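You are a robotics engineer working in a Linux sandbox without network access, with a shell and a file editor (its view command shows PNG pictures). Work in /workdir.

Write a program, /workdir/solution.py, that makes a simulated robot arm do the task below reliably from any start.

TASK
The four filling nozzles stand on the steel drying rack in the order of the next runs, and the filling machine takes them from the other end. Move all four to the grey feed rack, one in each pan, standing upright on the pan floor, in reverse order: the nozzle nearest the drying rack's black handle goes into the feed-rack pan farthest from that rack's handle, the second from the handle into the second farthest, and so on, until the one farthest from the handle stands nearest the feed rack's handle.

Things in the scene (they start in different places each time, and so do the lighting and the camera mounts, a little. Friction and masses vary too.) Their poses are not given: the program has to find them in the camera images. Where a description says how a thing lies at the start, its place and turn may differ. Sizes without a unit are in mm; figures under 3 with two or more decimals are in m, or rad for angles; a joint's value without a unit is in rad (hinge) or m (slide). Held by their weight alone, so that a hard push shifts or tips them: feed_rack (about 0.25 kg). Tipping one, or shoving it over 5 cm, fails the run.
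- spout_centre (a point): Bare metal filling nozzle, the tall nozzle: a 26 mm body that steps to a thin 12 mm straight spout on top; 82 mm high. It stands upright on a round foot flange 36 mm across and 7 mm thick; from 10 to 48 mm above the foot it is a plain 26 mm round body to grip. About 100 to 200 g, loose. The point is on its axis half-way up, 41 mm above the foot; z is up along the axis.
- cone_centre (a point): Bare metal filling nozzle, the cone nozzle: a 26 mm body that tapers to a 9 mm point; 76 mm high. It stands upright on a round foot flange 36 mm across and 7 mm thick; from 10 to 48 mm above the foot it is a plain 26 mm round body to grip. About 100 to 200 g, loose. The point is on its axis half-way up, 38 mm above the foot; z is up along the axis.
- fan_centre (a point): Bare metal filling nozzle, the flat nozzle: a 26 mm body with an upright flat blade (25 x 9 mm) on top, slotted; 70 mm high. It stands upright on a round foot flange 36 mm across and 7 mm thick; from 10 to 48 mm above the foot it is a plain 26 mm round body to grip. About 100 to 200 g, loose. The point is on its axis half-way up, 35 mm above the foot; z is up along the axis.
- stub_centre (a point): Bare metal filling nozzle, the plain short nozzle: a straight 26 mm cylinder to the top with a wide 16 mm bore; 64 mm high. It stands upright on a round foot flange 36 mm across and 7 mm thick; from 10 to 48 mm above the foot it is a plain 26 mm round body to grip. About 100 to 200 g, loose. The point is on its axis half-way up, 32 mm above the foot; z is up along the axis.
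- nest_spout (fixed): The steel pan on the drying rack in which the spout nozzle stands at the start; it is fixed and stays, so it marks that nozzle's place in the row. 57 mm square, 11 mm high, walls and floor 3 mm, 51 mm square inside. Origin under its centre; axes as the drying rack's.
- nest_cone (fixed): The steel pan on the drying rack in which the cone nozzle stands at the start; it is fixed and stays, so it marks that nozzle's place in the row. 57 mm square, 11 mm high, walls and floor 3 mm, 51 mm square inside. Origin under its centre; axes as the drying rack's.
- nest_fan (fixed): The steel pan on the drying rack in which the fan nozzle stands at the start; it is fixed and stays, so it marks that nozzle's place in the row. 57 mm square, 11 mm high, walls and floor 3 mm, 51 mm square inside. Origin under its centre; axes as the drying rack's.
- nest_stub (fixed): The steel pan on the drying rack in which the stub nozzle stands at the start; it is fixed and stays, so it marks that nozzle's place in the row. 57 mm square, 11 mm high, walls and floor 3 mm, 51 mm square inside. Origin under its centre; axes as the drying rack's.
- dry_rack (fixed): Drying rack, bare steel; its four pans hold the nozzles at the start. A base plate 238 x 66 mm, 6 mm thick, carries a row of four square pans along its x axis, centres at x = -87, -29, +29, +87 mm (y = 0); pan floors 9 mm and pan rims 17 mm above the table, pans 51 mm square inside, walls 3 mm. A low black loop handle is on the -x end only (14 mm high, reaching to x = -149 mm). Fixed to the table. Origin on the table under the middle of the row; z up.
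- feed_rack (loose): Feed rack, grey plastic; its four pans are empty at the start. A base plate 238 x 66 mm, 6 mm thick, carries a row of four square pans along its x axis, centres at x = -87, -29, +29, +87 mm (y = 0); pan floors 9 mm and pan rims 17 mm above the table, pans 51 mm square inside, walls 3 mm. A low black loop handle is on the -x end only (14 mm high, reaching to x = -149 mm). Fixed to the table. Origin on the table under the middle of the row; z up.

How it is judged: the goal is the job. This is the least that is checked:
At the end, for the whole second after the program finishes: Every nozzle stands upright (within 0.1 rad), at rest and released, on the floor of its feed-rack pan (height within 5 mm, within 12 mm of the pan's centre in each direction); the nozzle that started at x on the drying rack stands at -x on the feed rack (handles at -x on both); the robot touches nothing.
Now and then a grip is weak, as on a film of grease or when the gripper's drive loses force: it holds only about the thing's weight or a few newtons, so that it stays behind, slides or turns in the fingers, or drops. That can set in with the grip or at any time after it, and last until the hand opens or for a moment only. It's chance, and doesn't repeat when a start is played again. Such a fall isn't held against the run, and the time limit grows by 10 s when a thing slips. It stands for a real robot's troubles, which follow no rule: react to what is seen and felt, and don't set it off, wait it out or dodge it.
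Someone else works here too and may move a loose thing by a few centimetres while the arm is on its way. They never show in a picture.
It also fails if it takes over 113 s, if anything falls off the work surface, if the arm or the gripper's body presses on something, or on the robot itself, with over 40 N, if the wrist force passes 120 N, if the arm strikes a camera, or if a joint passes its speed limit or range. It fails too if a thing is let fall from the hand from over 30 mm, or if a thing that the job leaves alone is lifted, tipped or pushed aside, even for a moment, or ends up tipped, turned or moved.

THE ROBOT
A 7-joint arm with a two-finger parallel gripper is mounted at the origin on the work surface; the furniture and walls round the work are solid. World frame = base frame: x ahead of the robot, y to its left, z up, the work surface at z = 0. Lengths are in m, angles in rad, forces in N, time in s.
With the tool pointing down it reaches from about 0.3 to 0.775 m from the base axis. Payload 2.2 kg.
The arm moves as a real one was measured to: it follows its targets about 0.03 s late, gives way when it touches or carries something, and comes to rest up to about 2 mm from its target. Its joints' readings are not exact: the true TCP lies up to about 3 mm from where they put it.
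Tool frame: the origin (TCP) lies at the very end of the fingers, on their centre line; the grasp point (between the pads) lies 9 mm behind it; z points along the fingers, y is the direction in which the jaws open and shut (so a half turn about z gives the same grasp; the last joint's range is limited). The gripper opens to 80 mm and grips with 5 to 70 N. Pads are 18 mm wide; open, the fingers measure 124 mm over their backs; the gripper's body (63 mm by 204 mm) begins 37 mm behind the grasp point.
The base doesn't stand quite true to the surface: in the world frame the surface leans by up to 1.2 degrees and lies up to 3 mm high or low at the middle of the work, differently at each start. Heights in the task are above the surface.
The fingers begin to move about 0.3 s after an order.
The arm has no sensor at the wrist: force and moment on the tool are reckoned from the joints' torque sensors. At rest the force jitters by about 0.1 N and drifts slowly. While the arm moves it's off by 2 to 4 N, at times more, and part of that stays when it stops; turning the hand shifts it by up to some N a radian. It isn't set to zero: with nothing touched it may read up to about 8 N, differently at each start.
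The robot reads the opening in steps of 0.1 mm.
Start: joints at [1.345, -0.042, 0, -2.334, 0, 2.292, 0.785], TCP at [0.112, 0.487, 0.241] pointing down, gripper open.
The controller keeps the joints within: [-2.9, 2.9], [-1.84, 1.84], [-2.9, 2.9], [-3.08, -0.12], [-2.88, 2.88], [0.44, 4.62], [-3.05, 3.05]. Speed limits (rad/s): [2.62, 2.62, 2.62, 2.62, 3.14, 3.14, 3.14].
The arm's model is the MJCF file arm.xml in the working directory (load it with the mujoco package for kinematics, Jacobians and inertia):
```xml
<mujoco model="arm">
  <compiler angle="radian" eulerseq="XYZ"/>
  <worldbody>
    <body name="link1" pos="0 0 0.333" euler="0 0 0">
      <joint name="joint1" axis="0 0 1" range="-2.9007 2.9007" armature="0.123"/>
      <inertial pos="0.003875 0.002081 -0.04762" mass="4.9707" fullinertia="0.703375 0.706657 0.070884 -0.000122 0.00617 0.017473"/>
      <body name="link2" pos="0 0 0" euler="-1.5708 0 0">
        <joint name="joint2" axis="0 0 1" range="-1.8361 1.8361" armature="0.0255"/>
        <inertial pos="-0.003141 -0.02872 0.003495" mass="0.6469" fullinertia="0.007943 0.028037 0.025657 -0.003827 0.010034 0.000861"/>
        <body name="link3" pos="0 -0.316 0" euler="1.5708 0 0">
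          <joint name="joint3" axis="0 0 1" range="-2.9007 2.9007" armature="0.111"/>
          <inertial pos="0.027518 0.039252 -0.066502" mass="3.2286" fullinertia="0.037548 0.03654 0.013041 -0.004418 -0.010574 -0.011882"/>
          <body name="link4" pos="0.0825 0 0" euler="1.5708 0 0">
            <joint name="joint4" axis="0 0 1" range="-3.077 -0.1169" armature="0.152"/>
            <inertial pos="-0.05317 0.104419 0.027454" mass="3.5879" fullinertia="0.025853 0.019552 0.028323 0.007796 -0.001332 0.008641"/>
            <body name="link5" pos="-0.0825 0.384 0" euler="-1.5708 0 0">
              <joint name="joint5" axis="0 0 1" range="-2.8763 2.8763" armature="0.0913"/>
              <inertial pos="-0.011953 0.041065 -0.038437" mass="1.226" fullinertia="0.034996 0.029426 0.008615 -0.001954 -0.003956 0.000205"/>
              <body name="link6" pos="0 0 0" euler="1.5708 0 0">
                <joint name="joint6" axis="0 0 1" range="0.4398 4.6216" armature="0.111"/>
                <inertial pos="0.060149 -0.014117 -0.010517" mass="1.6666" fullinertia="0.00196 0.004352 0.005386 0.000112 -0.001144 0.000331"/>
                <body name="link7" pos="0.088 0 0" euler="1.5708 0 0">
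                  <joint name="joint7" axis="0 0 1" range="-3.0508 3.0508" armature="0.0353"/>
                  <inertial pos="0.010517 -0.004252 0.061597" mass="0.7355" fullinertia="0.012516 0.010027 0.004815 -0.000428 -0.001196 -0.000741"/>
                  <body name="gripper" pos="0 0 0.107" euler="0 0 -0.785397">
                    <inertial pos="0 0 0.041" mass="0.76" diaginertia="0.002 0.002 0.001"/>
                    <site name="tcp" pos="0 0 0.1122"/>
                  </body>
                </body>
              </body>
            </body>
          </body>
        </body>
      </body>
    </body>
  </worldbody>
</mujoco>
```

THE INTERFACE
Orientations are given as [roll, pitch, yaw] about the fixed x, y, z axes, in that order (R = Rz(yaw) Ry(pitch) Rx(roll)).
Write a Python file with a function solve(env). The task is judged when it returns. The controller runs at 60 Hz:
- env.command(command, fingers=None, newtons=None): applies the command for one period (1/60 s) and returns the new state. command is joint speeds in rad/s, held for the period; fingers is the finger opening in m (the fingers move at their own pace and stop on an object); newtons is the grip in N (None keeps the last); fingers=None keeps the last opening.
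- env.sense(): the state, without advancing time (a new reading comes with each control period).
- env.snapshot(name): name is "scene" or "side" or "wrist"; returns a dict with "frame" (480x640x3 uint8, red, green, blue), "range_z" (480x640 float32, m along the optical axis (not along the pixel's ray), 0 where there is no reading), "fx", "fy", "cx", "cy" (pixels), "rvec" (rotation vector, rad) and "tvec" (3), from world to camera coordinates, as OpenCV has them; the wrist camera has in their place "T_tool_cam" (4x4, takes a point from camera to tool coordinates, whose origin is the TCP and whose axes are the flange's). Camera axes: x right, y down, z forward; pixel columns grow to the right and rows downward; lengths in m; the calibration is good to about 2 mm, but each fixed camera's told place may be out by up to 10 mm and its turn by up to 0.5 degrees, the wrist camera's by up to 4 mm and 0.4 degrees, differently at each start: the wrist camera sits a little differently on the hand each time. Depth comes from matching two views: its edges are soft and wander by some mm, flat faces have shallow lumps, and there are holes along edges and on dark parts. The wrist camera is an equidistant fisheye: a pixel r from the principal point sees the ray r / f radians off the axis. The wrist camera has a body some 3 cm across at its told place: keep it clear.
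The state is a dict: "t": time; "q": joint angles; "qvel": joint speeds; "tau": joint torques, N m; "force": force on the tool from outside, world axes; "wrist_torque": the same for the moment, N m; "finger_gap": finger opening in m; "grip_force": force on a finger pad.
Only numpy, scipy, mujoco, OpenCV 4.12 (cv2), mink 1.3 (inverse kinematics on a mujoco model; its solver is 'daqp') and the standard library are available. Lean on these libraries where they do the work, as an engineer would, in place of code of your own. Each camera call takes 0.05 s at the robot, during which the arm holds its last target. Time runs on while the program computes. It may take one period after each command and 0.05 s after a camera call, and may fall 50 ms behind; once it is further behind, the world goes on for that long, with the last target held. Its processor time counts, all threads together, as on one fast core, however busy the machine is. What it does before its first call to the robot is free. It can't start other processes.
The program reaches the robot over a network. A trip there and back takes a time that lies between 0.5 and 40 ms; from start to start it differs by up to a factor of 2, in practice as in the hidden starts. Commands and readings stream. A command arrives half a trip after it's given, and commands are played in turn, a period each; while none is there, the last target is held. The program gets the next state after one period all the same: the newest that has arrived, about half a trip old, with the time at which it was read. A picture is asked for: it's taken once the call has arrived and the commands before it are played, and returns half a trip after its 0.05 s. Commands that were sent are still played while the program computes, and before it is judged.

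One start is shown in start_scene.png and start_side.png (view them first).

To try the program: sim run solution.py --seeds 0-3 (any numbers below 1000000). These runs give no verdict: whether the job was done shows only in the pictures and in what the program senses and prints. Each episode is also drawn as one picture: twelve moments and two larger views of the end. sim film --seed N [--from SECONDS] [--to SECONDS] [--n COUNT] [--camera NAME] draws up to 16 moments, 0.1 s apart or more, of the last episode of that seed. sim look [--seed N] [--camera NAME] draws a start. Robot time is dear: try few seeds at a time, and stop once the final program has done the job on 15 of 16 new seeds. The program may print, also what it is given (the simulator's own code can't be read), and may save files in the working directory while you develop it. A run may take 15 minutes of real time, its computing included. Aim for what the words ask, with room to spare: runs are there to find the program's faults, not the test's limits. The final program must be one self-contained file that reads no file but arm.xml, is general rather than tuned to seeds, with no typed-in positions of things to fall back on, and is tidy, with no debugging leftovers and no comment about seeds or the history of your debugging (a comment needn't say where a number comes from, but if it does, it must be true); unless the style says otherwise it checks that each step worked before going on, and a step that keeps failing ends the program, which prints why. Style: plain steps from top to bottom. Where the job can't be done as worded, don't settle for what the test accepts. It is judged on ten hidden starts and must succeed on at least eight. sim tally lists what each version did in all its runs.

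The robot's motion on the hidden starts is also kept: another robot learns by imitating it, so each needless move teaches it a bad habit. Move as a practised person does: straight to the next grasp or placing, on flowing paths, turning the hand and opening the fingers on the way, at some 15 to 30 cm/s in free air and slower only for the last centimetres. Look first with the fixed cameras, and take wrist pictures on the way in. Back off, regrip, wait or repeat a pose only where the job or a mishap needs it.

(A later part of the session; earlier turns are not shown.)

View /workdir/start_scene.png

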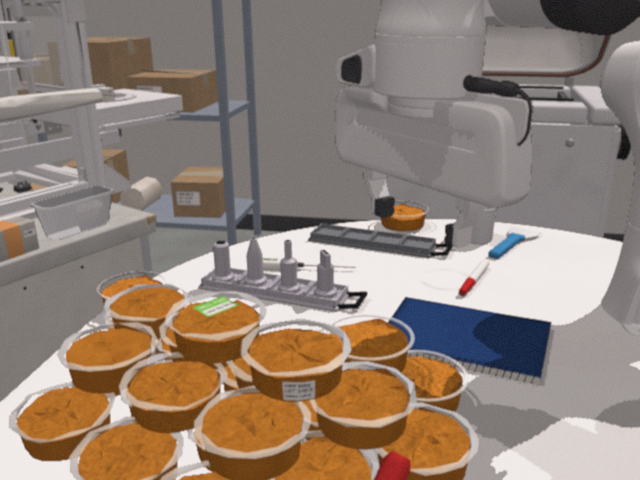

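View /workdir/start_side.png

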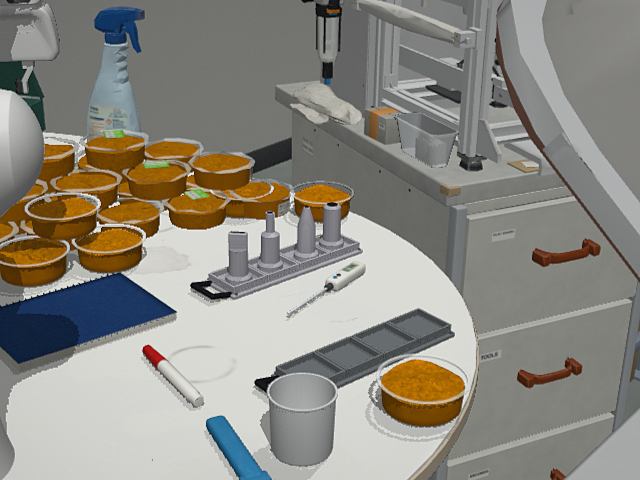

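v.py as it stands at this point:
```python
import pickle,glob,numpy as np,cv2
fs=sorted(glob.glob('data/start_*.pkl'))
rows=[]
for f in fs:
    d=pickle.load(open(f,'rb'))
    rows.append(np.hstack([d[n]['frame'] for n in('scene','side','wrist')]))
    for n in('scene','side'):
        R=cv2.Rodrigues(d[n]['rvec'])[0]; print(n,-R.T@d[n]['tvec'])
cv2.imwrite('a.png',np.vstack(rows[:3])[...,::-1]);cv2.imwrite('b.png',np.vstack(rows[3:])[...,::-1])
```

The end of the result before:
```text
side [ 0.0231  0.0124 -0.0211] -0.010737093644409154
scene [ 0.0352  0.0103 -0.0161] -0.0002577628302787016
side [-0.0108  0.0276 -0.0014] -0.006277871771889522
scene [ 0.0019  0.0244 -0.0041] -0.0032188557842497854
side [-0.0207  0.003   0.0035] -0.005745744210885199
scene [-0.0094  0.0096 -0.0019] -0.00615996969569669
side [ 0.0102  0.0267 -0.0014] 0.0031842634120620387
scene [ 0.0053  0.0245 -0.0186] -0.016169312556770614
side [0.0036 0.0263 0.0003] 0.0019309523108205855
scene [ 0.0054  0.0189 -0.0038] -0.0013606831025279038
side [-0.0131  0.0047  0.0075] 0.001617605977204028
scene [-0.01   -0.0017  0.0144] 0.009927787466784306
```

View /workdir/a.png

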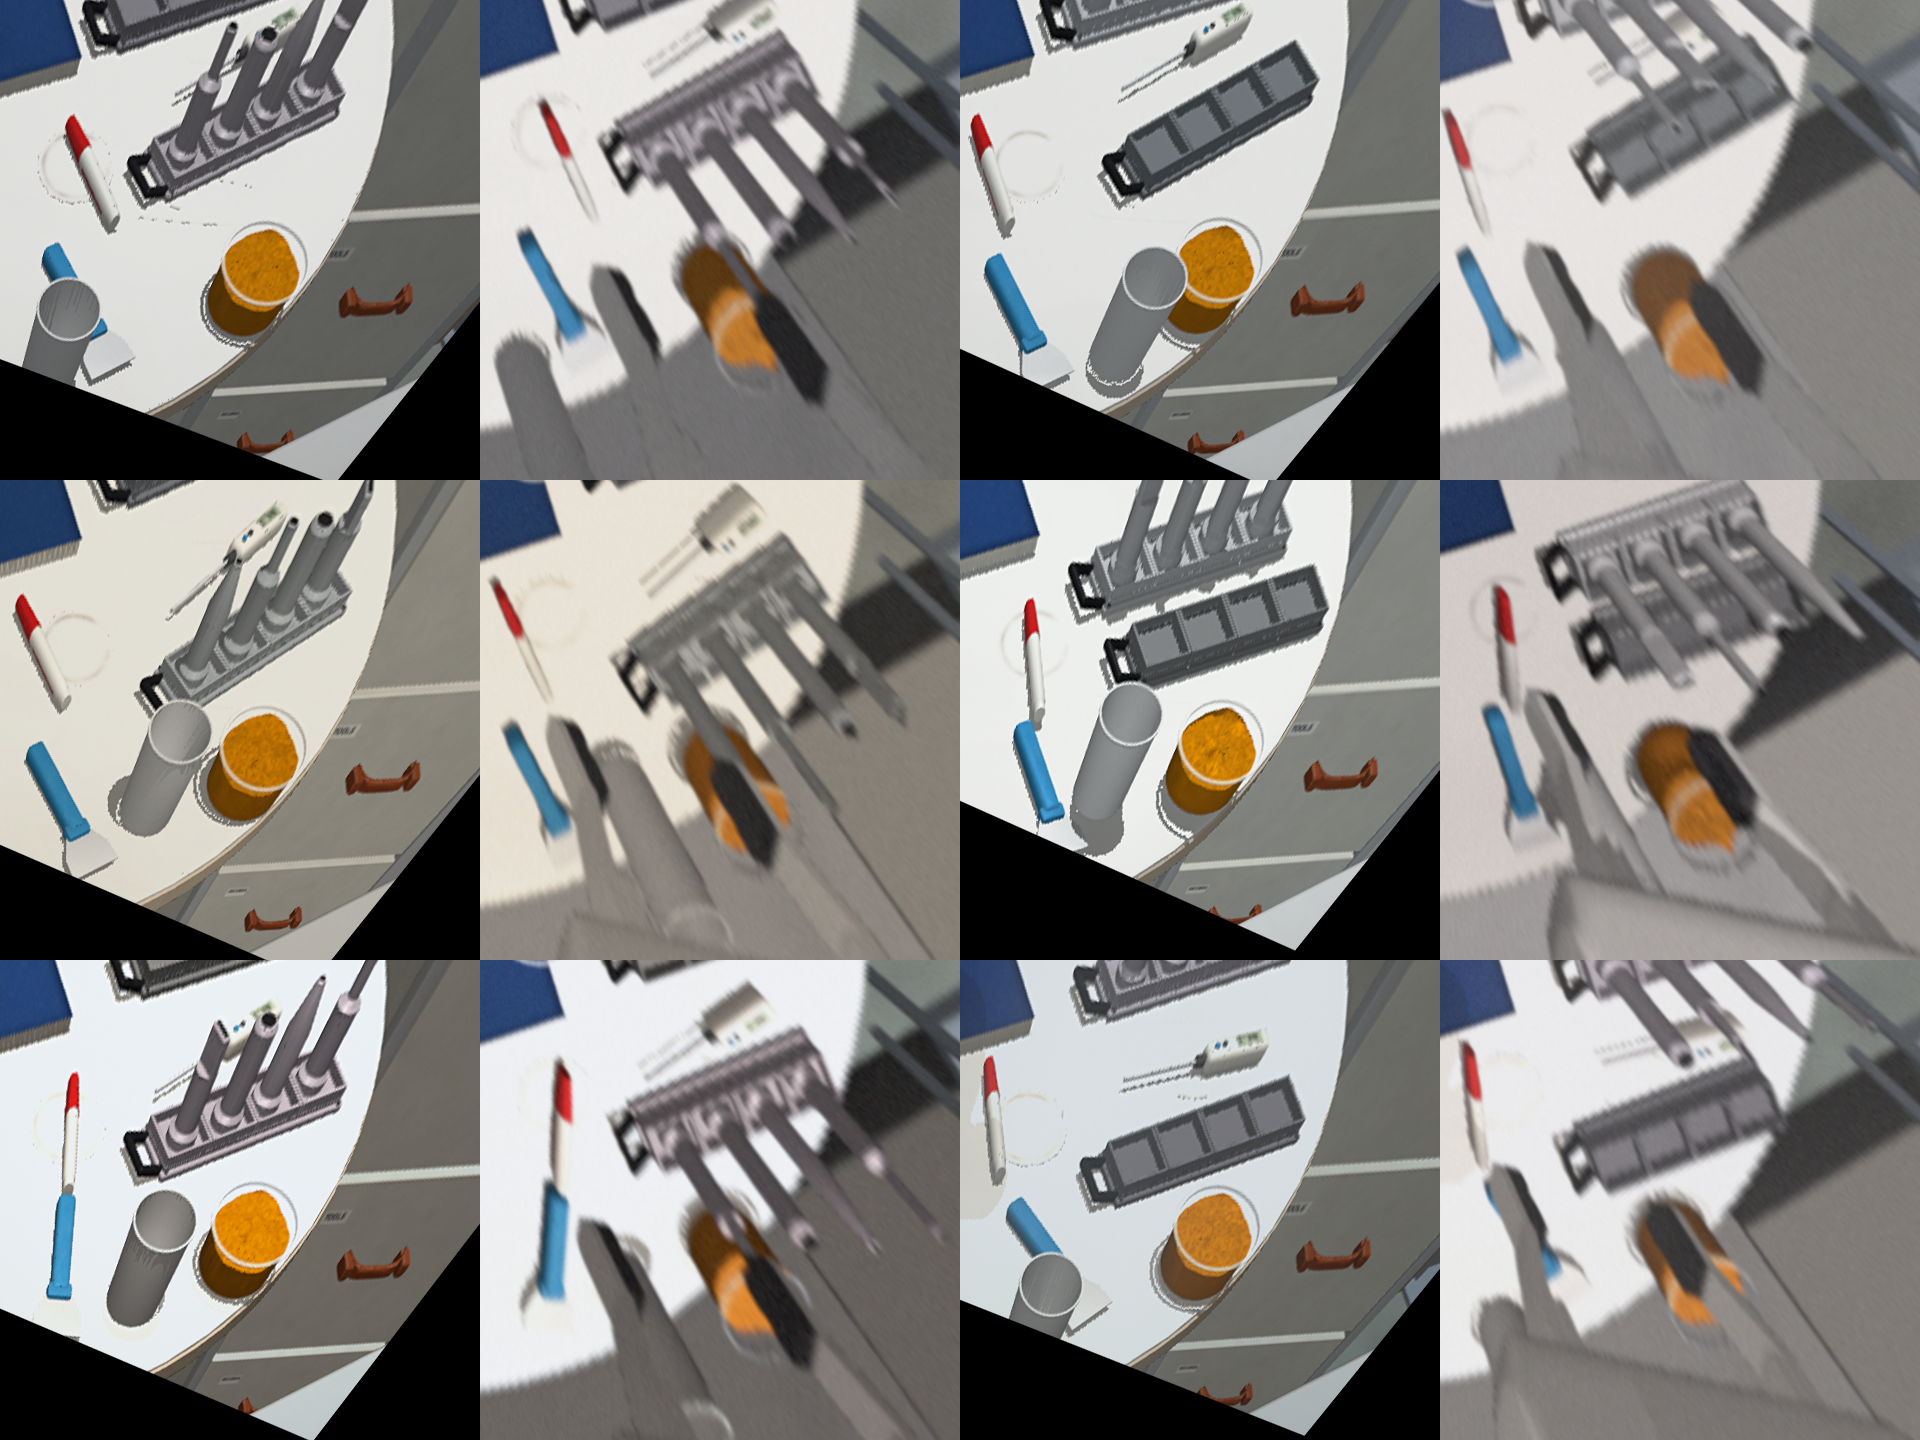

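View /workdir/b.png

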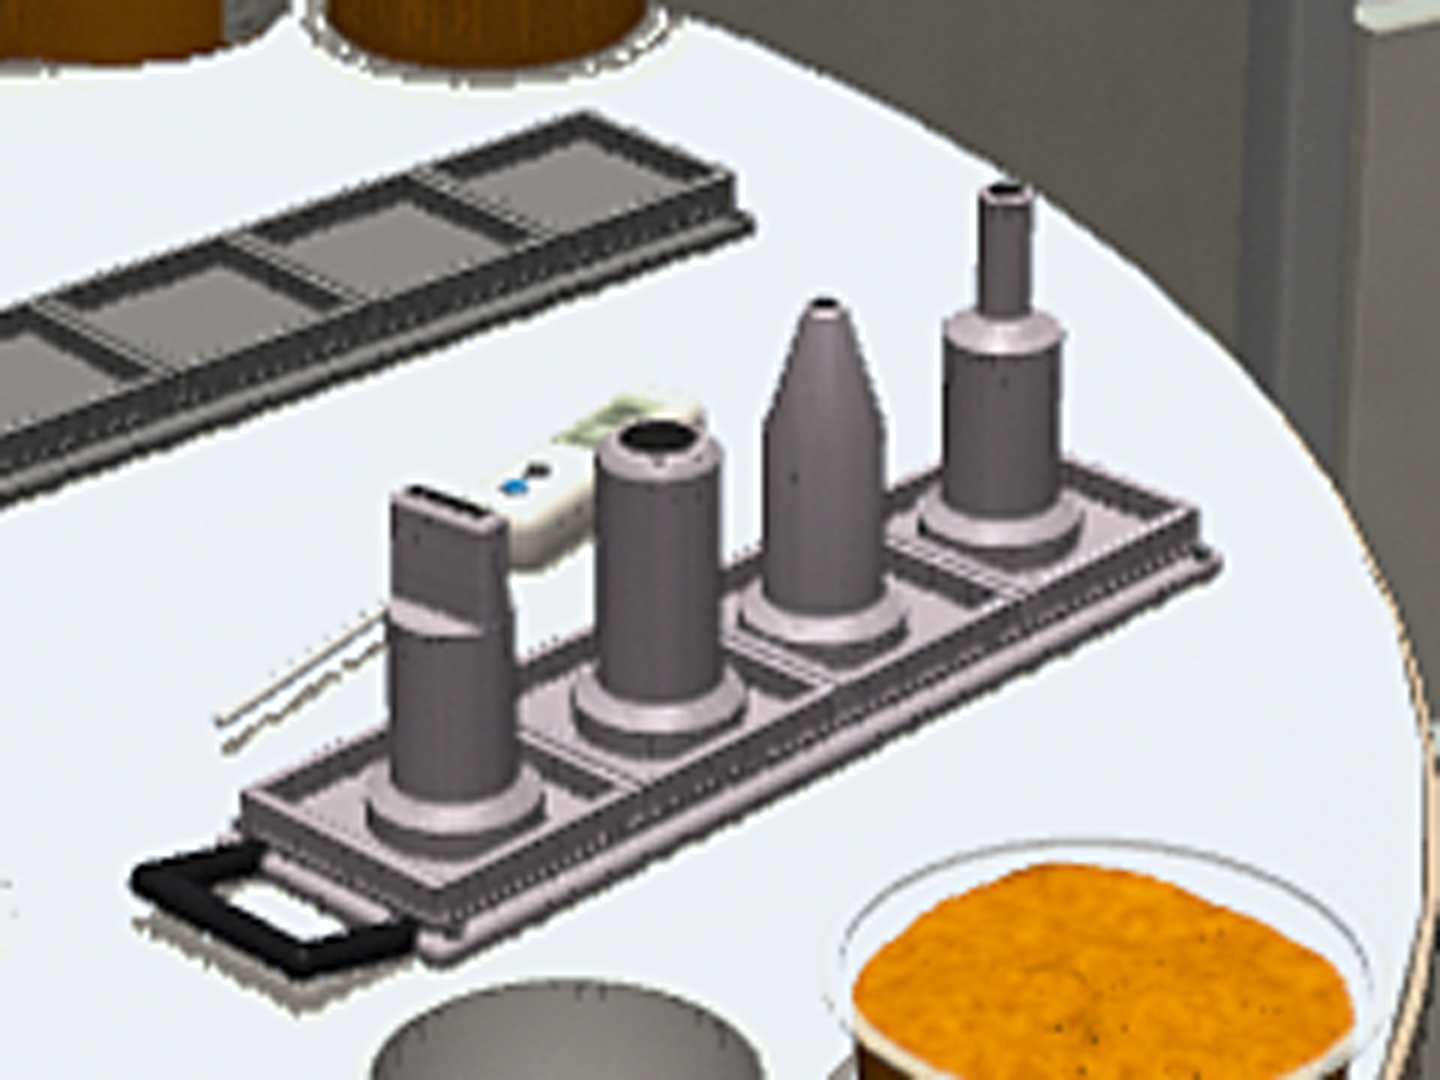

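```bash
cd /workdir; cat > base.py <<'E'
import cv2, mink, mujoco, numpy as np
from scipy.spatial.transform import Rotation
cv2.setNumThreads(1)
DT=1/60
PANS=np.array([-.087,-.029,.029,.087])
class View:
    def __init__(s,shot,tool=None):
        s.rgb,s.depth=shot['frame'],shot['range_z']
        s.f=np.array([shot['fx'],shot['fy']]); s.c=np.array([shot['cx'],shot['cy']])
        s.fisheye=tool is not None
        if s.fisheye:
            T=tool@shot['T_tool_cam']; s.R,s.eye=T[:3,:3],T[:3,3]
        else:
            s.R=cv2.Rodrigues(shot['rvec'])[0].T; s.eye=-s.R@shot['tvec']
    def pixels(s,P):
        p=(P-s.eye)@s.R
        if s.fisheye:
            r=np.hypot(p[...,0],p[...,1])+1e-9; k=np.arctan2(r,p[...,2])/r
        else: k=1/p[...,2]
        return p[...,:2]*k[...,None]*s.f+s.c
    def rays(s,uv):
        m=(uv-s.c)/s.f
        if s.fisheye:
            r=np.linalg.norm(m,axis=-1,keepdims=True)+1e-9; m=m*np.tan(r)/r
        return np.concatenate([m,np.ones_like(m[...,:1])],-1)@s.R.T
    def cloud(s,step=1):
        v,u=np.mgrid[:480:step,:640:step]; z=s.depth[::step,::step]
        P=s.eye+s.rays(np.stack([u,v],-1))*z[...,None]; P[z==0]=np.nan
        return P
def plane(view):
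    P=view.cloud(4).reshape(-1,3); p=P[(abs(P[:,2])<.03)&(np.hypot(P[:,0],P[:,1])<.8)]
    A=np.c_[p[:,:2],np.ones(len(p))]; w=np.ones(len(p),bool)
    for t in(.012,.008,.005,.004,.004,.004):
        c=np.linalg.lstsq(A[w],p[w,2],rcond=None)[0]; w=abs(A@c-p[:,2])<t
    return c
def sample(im,uv):
    sh=uv.shape[:-1]; u=np.clip(np.rint(uv[...,0]).astype(int),0,639); v=np.clip(np.rint(uv[...,1]).astype(int),0,479)
    return im[v,u]
def place(pose,pts,pl):
    pose=np.asarray(pose); c,s=np.cos(pose[...,2:3]),np.sin(pose[...,2:3])
    x=pose[...,0:1]+c*pts[:,0]-s*pts[:,1]; y=pose[...,1:2]+s*pts[:,0]+c*pts[:,1]
    return np.stack([x,y,pl[0]*x+pl[1]*y+pl[2]+pts[:,2]],-1)
def grid(xs,ys,z): return np.array([(x,y,z) for x in xs for y in ys])
def coarse(view):
    pl=plane(view); P=view.cloud(); h=P[...,2]-P[...,:2]@pl[:2]-pl[2]
    hi=view.rgb.max(2).astype('f4'); lo=view.rgb.min(2).astype('f4')
    white=np.percentile(hi[abs(h)<.004],70)
    plain=(hi-lo)<.25*hi+8
    black=plain&(hi<.17*white); grey=plain&~black&(hi<.8*white)&~(h<-.02); bright=hi>.8*white
    v,u=np.nonzero(black&~(abs(h)>.03)); r=view.rays(np.c_[u,v]); n=np.r_[-pl[:2],1]
    p=view.eye+r*((pl[2]+.012-view.eye@n)/(r@n))[:,None]; p=p[np.hypot(p[:,0],p[:,1])<.8]
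    seeds=np.unique(np.rint(p[:,:2]/.008),axis=0)*.008
    yaw=np.radians(np.arange(0,360,5))
    poses=np.concatenate([seeds[:,None]+.146*np.c_[np.cos(yaw),np.sin(yaw)],np.broadcast_to(yaw[:,None],(len(seeds),72,1))],-1).reshape(-1,3)
    body=grid(np.linspace(-.11,.11,8),[-.025,0,.025],.012)
    ring=np.r_[grid(np.linspace(-.11,.11,8),[-.052,.052],.008),grid([.135,-.16],[-.02,0,.02],.008)]
    handle=np.r_[grid([-.146],np.linspace(-.018,.018,5),.011),grid([-.137,-.127],[-.02,.02],.011)]
    def score(poses):
        return sum(w*sample(m,view.pixels(place(poses,pts,pl))).mean(-1) for w,m,pts in((2,grey,body),(1,bright,ring),(1,black,handle)))
    sc=score(poses); out=[]
    print(len(seeds),end=' ')
    for k in range(3):
        b=poses[sc.argmax()]
        loc=b+np.stack(np.meshgrid(*[np.linspace(-1,1,9)]*3),-1).reshape(-1,3)*[.008,.008,.06]
        s=score(loc); b=loc[s>=s.max()-.05].mean(0)
        tall=(np.nan_to_num(sample(h,view.pixels(place(b,grid(PANS,[0],.045),pl))))>.025).sum()
        out.append((b,s.max(),tall)); sc[np.linalg.norm(poses[:,:2]-b[:2],axis=1)<.06]=0
    return pl,out
class Arm:
    def __init__(s,env):
        s.env=env; s.model=mujoco.MjModel.from_xml_path('arm.xml'); s.data=mujoco.MjData(s.model)
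        s.cfg=mink.Configuration(s.model); s.task=mink.FrameTask('tcp','site',1.,.3); s.post=mink.PostureTask(s.model,1e-3)
        s.state=env.sense(); s.cfg.update(s.state['q']); s.post.set_target(s.state['q']); s.log=[]
    def fk(s,q=None):
        s.data.qpos[:]=s.state['q'] if q is None else q; mujoco.mj_kinematics(s.model,s.data)
        T=np.eye(4); T[:3,:3]=s.data.site_xmat[0].reshape(3,3); T[:3,3]=s.data.site_xpos[0]; return T
    def step(s,T,**k):
        s.task.set_target(mink.SE3.from_matrix(T)); v=mink.solve_ik(s.cfg,[s.task,s.post],DT,'daqp',1e-5)
        s.cfg.integrate_inplace(v,DT); s.state=s.env.command(v,**k); s.log.append((s.state,T,s.fk()))
    def go(s,p,yaw,t,hold=.2,**k):
        A=s.fk(s.cfg.q); R=Rotation.from_euler('xyz',[np.pi,0,yaw]); R0=Rotation.from_matrix(A[:3,:3]); w=(R*R0.inv()).as_rotvec()
        n=int(t*60)
        for i in range(1,n+1+int(hold*60)):
            u=min(i/n,1); u=u**3*(10-15*u+6*u*u); T=np.eye(4); T[:3,3]=A[:3,3]+u*(np.array(p)-A[:3,3]); T[:3,:3]=(Rotation.from_rotvec(w*u)*R0).as_matrix()
            s.step(T,**k)
E
cat > t1.py <<'E'
from base import *
import pickle,glob,time
for f in sorted(glob.glob('data/start_*.pkl')):
    d=pickle.load(open(f,'rb')); t=time.time()
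    pl,o=coarse(View(d['side'])); print(round(time.time()-t,2),[(b.round(3).tolist(),round(s,2),int(t)) for b,s,t in o])
E
python t1.py
```

```text
81 0.25 [([0.446, 0.299, 0.372], np.float64(4.0), 0), ([0.498, 0.124, 0.437], np.float64(3.78), 3), ([0.463, 0.17, 0.905], np.float64(3.15), 0)]
85 0.11 [([0.51, 0.137, 0.532], np.float64(4.0), 0), ([0.444, 0.304, 0.342], np.float64(3.86), 4), ([0.396, 0.368, 0.994], np.float64(2.7), 0)]
80 0.1 [([0.453, 0.336, 0.439], np.float64(4.0), 0), ([0.503, 0.096, 0.586], np.float64(3.44), 4), ([0.553, 0.156, 4.054], np.float64(2.51), 1)]
96 0.11 [([0.519, 0.104, 0.327], np.float64(3.95), 0), ([0.477, 0.197, 0.352], np.float64(3.86), 4), ([0.382, -0.062, 4.59], np.float64(3.09), 2)]
224 0.49 [([0.478, 0.313, 0.334], np.float64(4.0), 0), ([0.494, 0.096, 0.376], np.float64(3.78), 4), ([0.372, -0.078, 4.655], np.float64(2.64), 2)]
23 0.09 [([0.493, 0.061, 0.393], np.float64(3.02), 0), ([0.482, 0.281, 0.205], np.float64(2.84), 4), ([0.426, 0.311, 4.083], np.float64(2.51), 1)]
```

```bash
cd /workdir; cat > grab2.py <<'E'
exec(open('base.py').read())
import pickle,time
def solve(env):
    a=Arm(env); side=env.snapshot('side'); pl,o=coarse(View(side)); o=sorted(o[:2],key=lambda r:-r[2]); dry,feed=o[0][0],o[1][0]
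    out=dict(side=side,scene=env.snapshot('scene'),dry=dry,feed=feed,pl=pl,w=[])
    def snap(n): out['w'].append((n,env.snapshot('wrist'),a.fk(),a.state))
    def at(r,x,z): return place(r,np.array([[x,0,z]]),pl)[0]
    snap('start')
    a.go((at(dry,-.03,.2)+at(feed,-.03,.2))/2,dry[2],2.2); snap('mid')
    a.go(at(dry,-.087,.125),dry[2],1.2,fingers=.055); snap('d0')
    a.go(at(dry,.029,.125),dry[2],1.); snap('d2')
    a.go(at(feed,.087,.125),feed[2],1.4); snap('f3')
    a.go(at(feed,-.029,.075),feed[2],1.2,fingers=.026); snap('f1')
    out['log']=a.log
    pickle.dump(out,open('data/w_%d.pkl'%time.time_ns(),'wb'))
E
(cat base.py; tail -n +2 grab2.py) > g2.py; sim run g2.py --seeds 6-9
cat > v.py <<'E'
import pickle,glob,numpy as np,cv2
fs=sorted(glob.glob('data/w_*.pkl'))
D=[pickle.load(open(f,'rb')) for f in fs]
cv2.imwrite('a.png',np.vstack([np.hstack([d['w'][i][1]['frame'] for i in(1,2,5)]) for d in D])[...,::-1])
E
python v.py
```

View /workdir/a.png

```text
seed 6: ran (10.18 s, 0.24 s of it while the program computed)
  peaks (forces smoothed over 0.04 s; joint_speed as a share of its limit): {'wrist_N': 1.21, 'joint_speed': 0.3}
  printed:
    80 
seed 7: ran (10.47 s, 0.52 s of it while the program computed)
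  peaks (forces smoothed over 0.04 s; joint_speed as a share of its limit): {'wrist_N': 1.45, 'joint_speed': 0.29}
  printed:
    153 
seed 8: stopped at 6.16 s: joint 5 passed its speed limit (6.16 s, 0.32 s of it while the program computed)
  peaks (forces smoothed over 0.04 s; joint_speed as a share of its limit): {'wrist_N': 8.21, 'joint_speed': 1.11}; upsets: ['feed_rack was moved 16 mm at 3.6 s']
  printed:
    25 
seed 9: ran (10.42 s, 0.47 s of it while the program computed)
  peaks (forces smoothed over 0.04 s; joint_speed as a share of its limit): {'wrist_N': 1.36, 'joint_speed': 0.29}; upsets: ['feed_rack was moved 22 mm at 6.5 s']
  printed:
    19 
seed 6 drawn, picture: /workdir/pics/film_10_6.png
seed 7 drawn, picture: /workdir/pics/film_10_7.png
seed 8 drawn, picture: /workdir/pics/film_10_8.png
seed 9 drawn, picture: /workdir/pics/film_10_9.png
4 run
```

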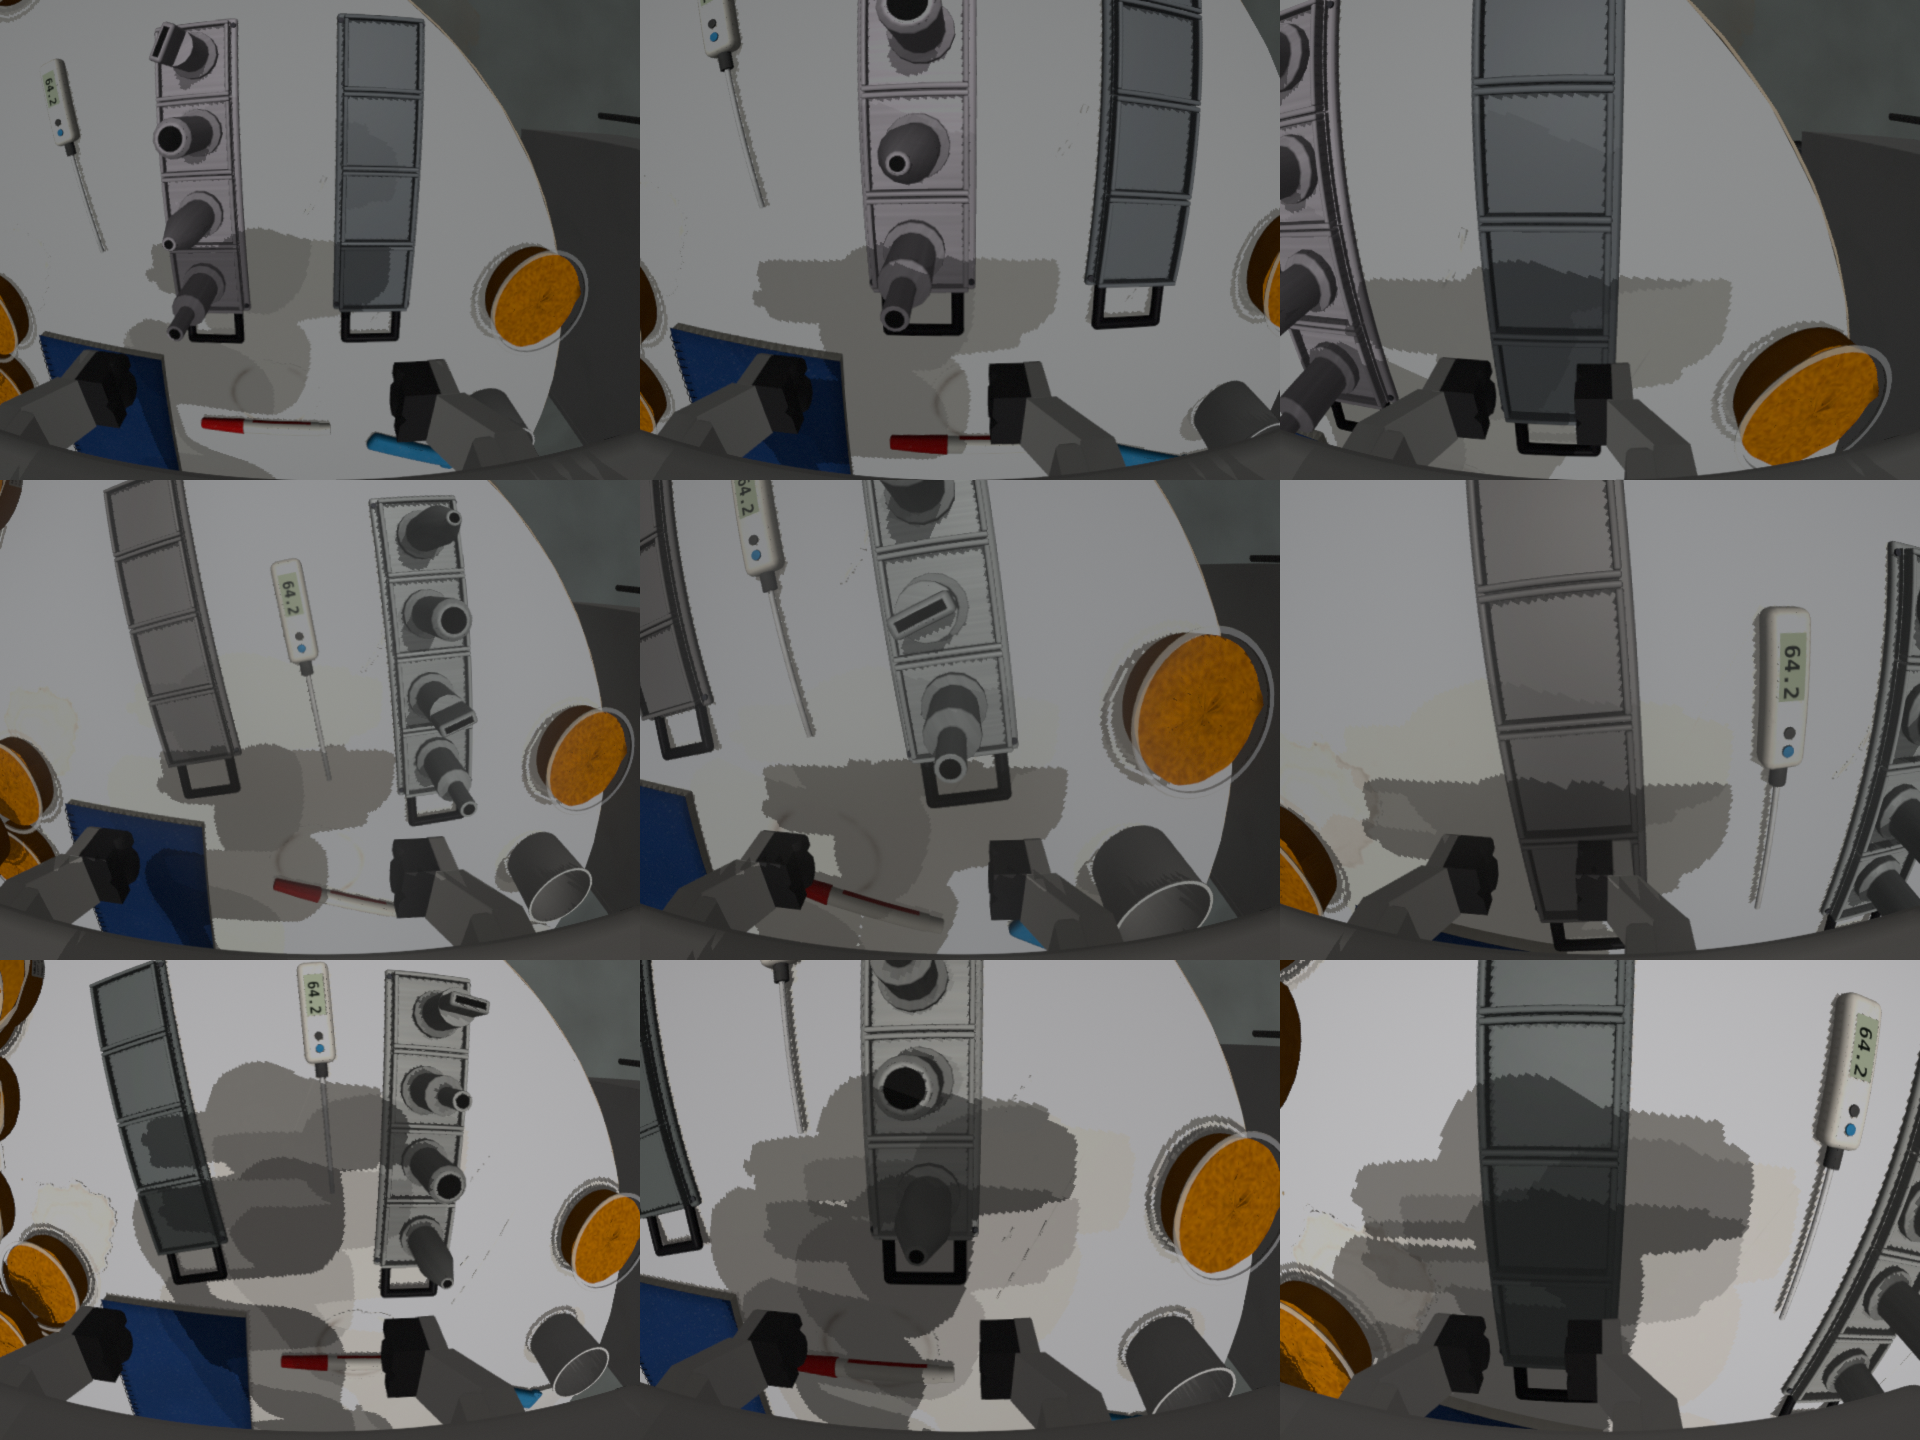

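```bash
cd /workdir; cat > v.py <<'E'
import pickle,glob
from base import *
fs=sorted(glob.glob('data/w_*.pkl'))
D=[pickle.load(open(f,'rb')) for f in fs]
def f(d,i):
    n,s,T,st=d['w'][i]; v=View(s,T); pl=plane(v); P=v.cloud(); h=P[...,2]-P[...,:2]@pl[:2]-pl[2]
    print(n,pl.round(4),round(pl@[.48,.2,1],4))
    c=cv2.applyColorMap(np.clip((np.nan_to_num(h)+.005)/(.03 if i==5 else .1)*255,0,255).astype('u1'),cv2.COLORMAP_TURBO); c[np.isnan(h)]=0; return c
for d in D:
    for i in range(6): f(d,i)
    print('side',d['pl'],d['dry'],d['feed'])
    L=d['log']; e=np.array([l[2][:3,3]-l[1][:3,3] for l in L]); print((e[[131,143,227,299,395,-1]]*1e3).round(1), abs(e).max(0))
    print([round(l[0]['t'],3) for l in L[140:150]])
cv2.imwrite('a.png',np.vstack([np.hstack([f(d,i) for i in(1,2,5)]) for d in D]))
E
python v.py | head -48
```

View /workdir/a.png

View /workdir/pics/film_10_8.png

```text
start [-0.0195  0.0013  0.0139] 0.0048
mid [-0.019   0.0053  0.0141] 0.0061
d0 [-0.019   0.0046  0.0137] 0.0055
d2 [-0.0196  0.0058  0.0139] 0.0056
f3 [-0.0201  0.0075  0.0145] 0.0064
f1 [-0.0198  0.0071  0.0142] 0.0061
side [-0.00469188  0.01162525  0.0106328 ] [0.47732094 0.22570227 0.40633231] [0.53310355 0.09961531 0.4115497 ]
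[[-0.  -0.1  0.2]
 [-0.  -0.1  0.2]
 [ 0.4 -0.4  0.5]
 [ 0.6  0.2 -0.2]
 [-0.2  0.2 -0.1]
 [ 0.5  0.  -0.4]] [0.01554311 0.01484088 0.00615272]
[2.808, 2.825, 2.842, 2.858, 2.958, 2.975, 2.992, 3.008, 3.025, 3.042]
start [-0.0137 -0.004   0.007 ] -0.0004
mid [-0.011  -0.0067  0.0073] 0.0007
d0 [-0.011  -0.0066  0.0075] 0.0009
d2 [-0.0116 -0.0051  0.007 ] 0.0004
f3 [-0.0124 -0.0046  0.0067] -0.0002
f1 [-0.0121 -0.0063  0.0075] 0.0004
side [-0.01834927  0.00749962  0.00605329] [0.49679512 0.09993494 0.39706585] [0.44152094 0.29250227 0.49033231]
[[-0.4 -0.2  0.5]
 [-0.4 -0.2  0.5]
 [ 0.2 -0.   0.7]
 [ 0.6 -0.  -0.3]
 [-0.1  0.4 -0.1]
 [ 0.6  0.1 -0.4]] [0.01575791 0.01736638 0.00822679]
[3.042, 3.058, 3.075, 3.092, 3.192, 3.208, 3.225, 3.242, 3.258, 3.275]
start [ 0.007   0.0116 -0.001 ] 0.0047
mid [ 0.0037  0.0145 -0.001 ] 0.0036
d0 [ 0.0041  0.0139 -0.0019] 0.0029
d2 [ 0.0039  0.0152 -0.0016] 0.0033
f3 [ 0.0031  0.0148 -0.001 ] 0.0035
f1 [ 0.0032  0.0135 -0.0014] 0.0028
side [ 0.00888173  0.0257485  -0.0052221 ] [0.49762369 0.13679208 0.37692299] [0.43106287 0.33420883 0.57736524]
[[-0.4 -0.2  0.4]
 [-0.4 -0.2  0.4]
 [ 0.1 -0.   0.7]
 [ 0.6  0.1 -0.3]
 [-0.1  0.4 -0.2]
 [ 0.6  0.2 -0.4]] [0.01555305 0.01826691 0.00786965]
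[3.092, 3.108, 3.125, 3.142, 3.242, 3.258, 3.275, 3.292, 3.308, 3.325]
mid [-0.019   0.0053  0.0141] 0.0061
d0 [-0.019   0.0046  0.0137] 0.0055
f1 [-0.0198  0.0071  0.0142] 0.0061
mid [-0.011  -0.0067  0.0073] 0.0007
d0 [-0.011  -0.0066  0.0075] 0.0009
f1 [-0.0121 -0.0063  0.0075] 0.0004
```

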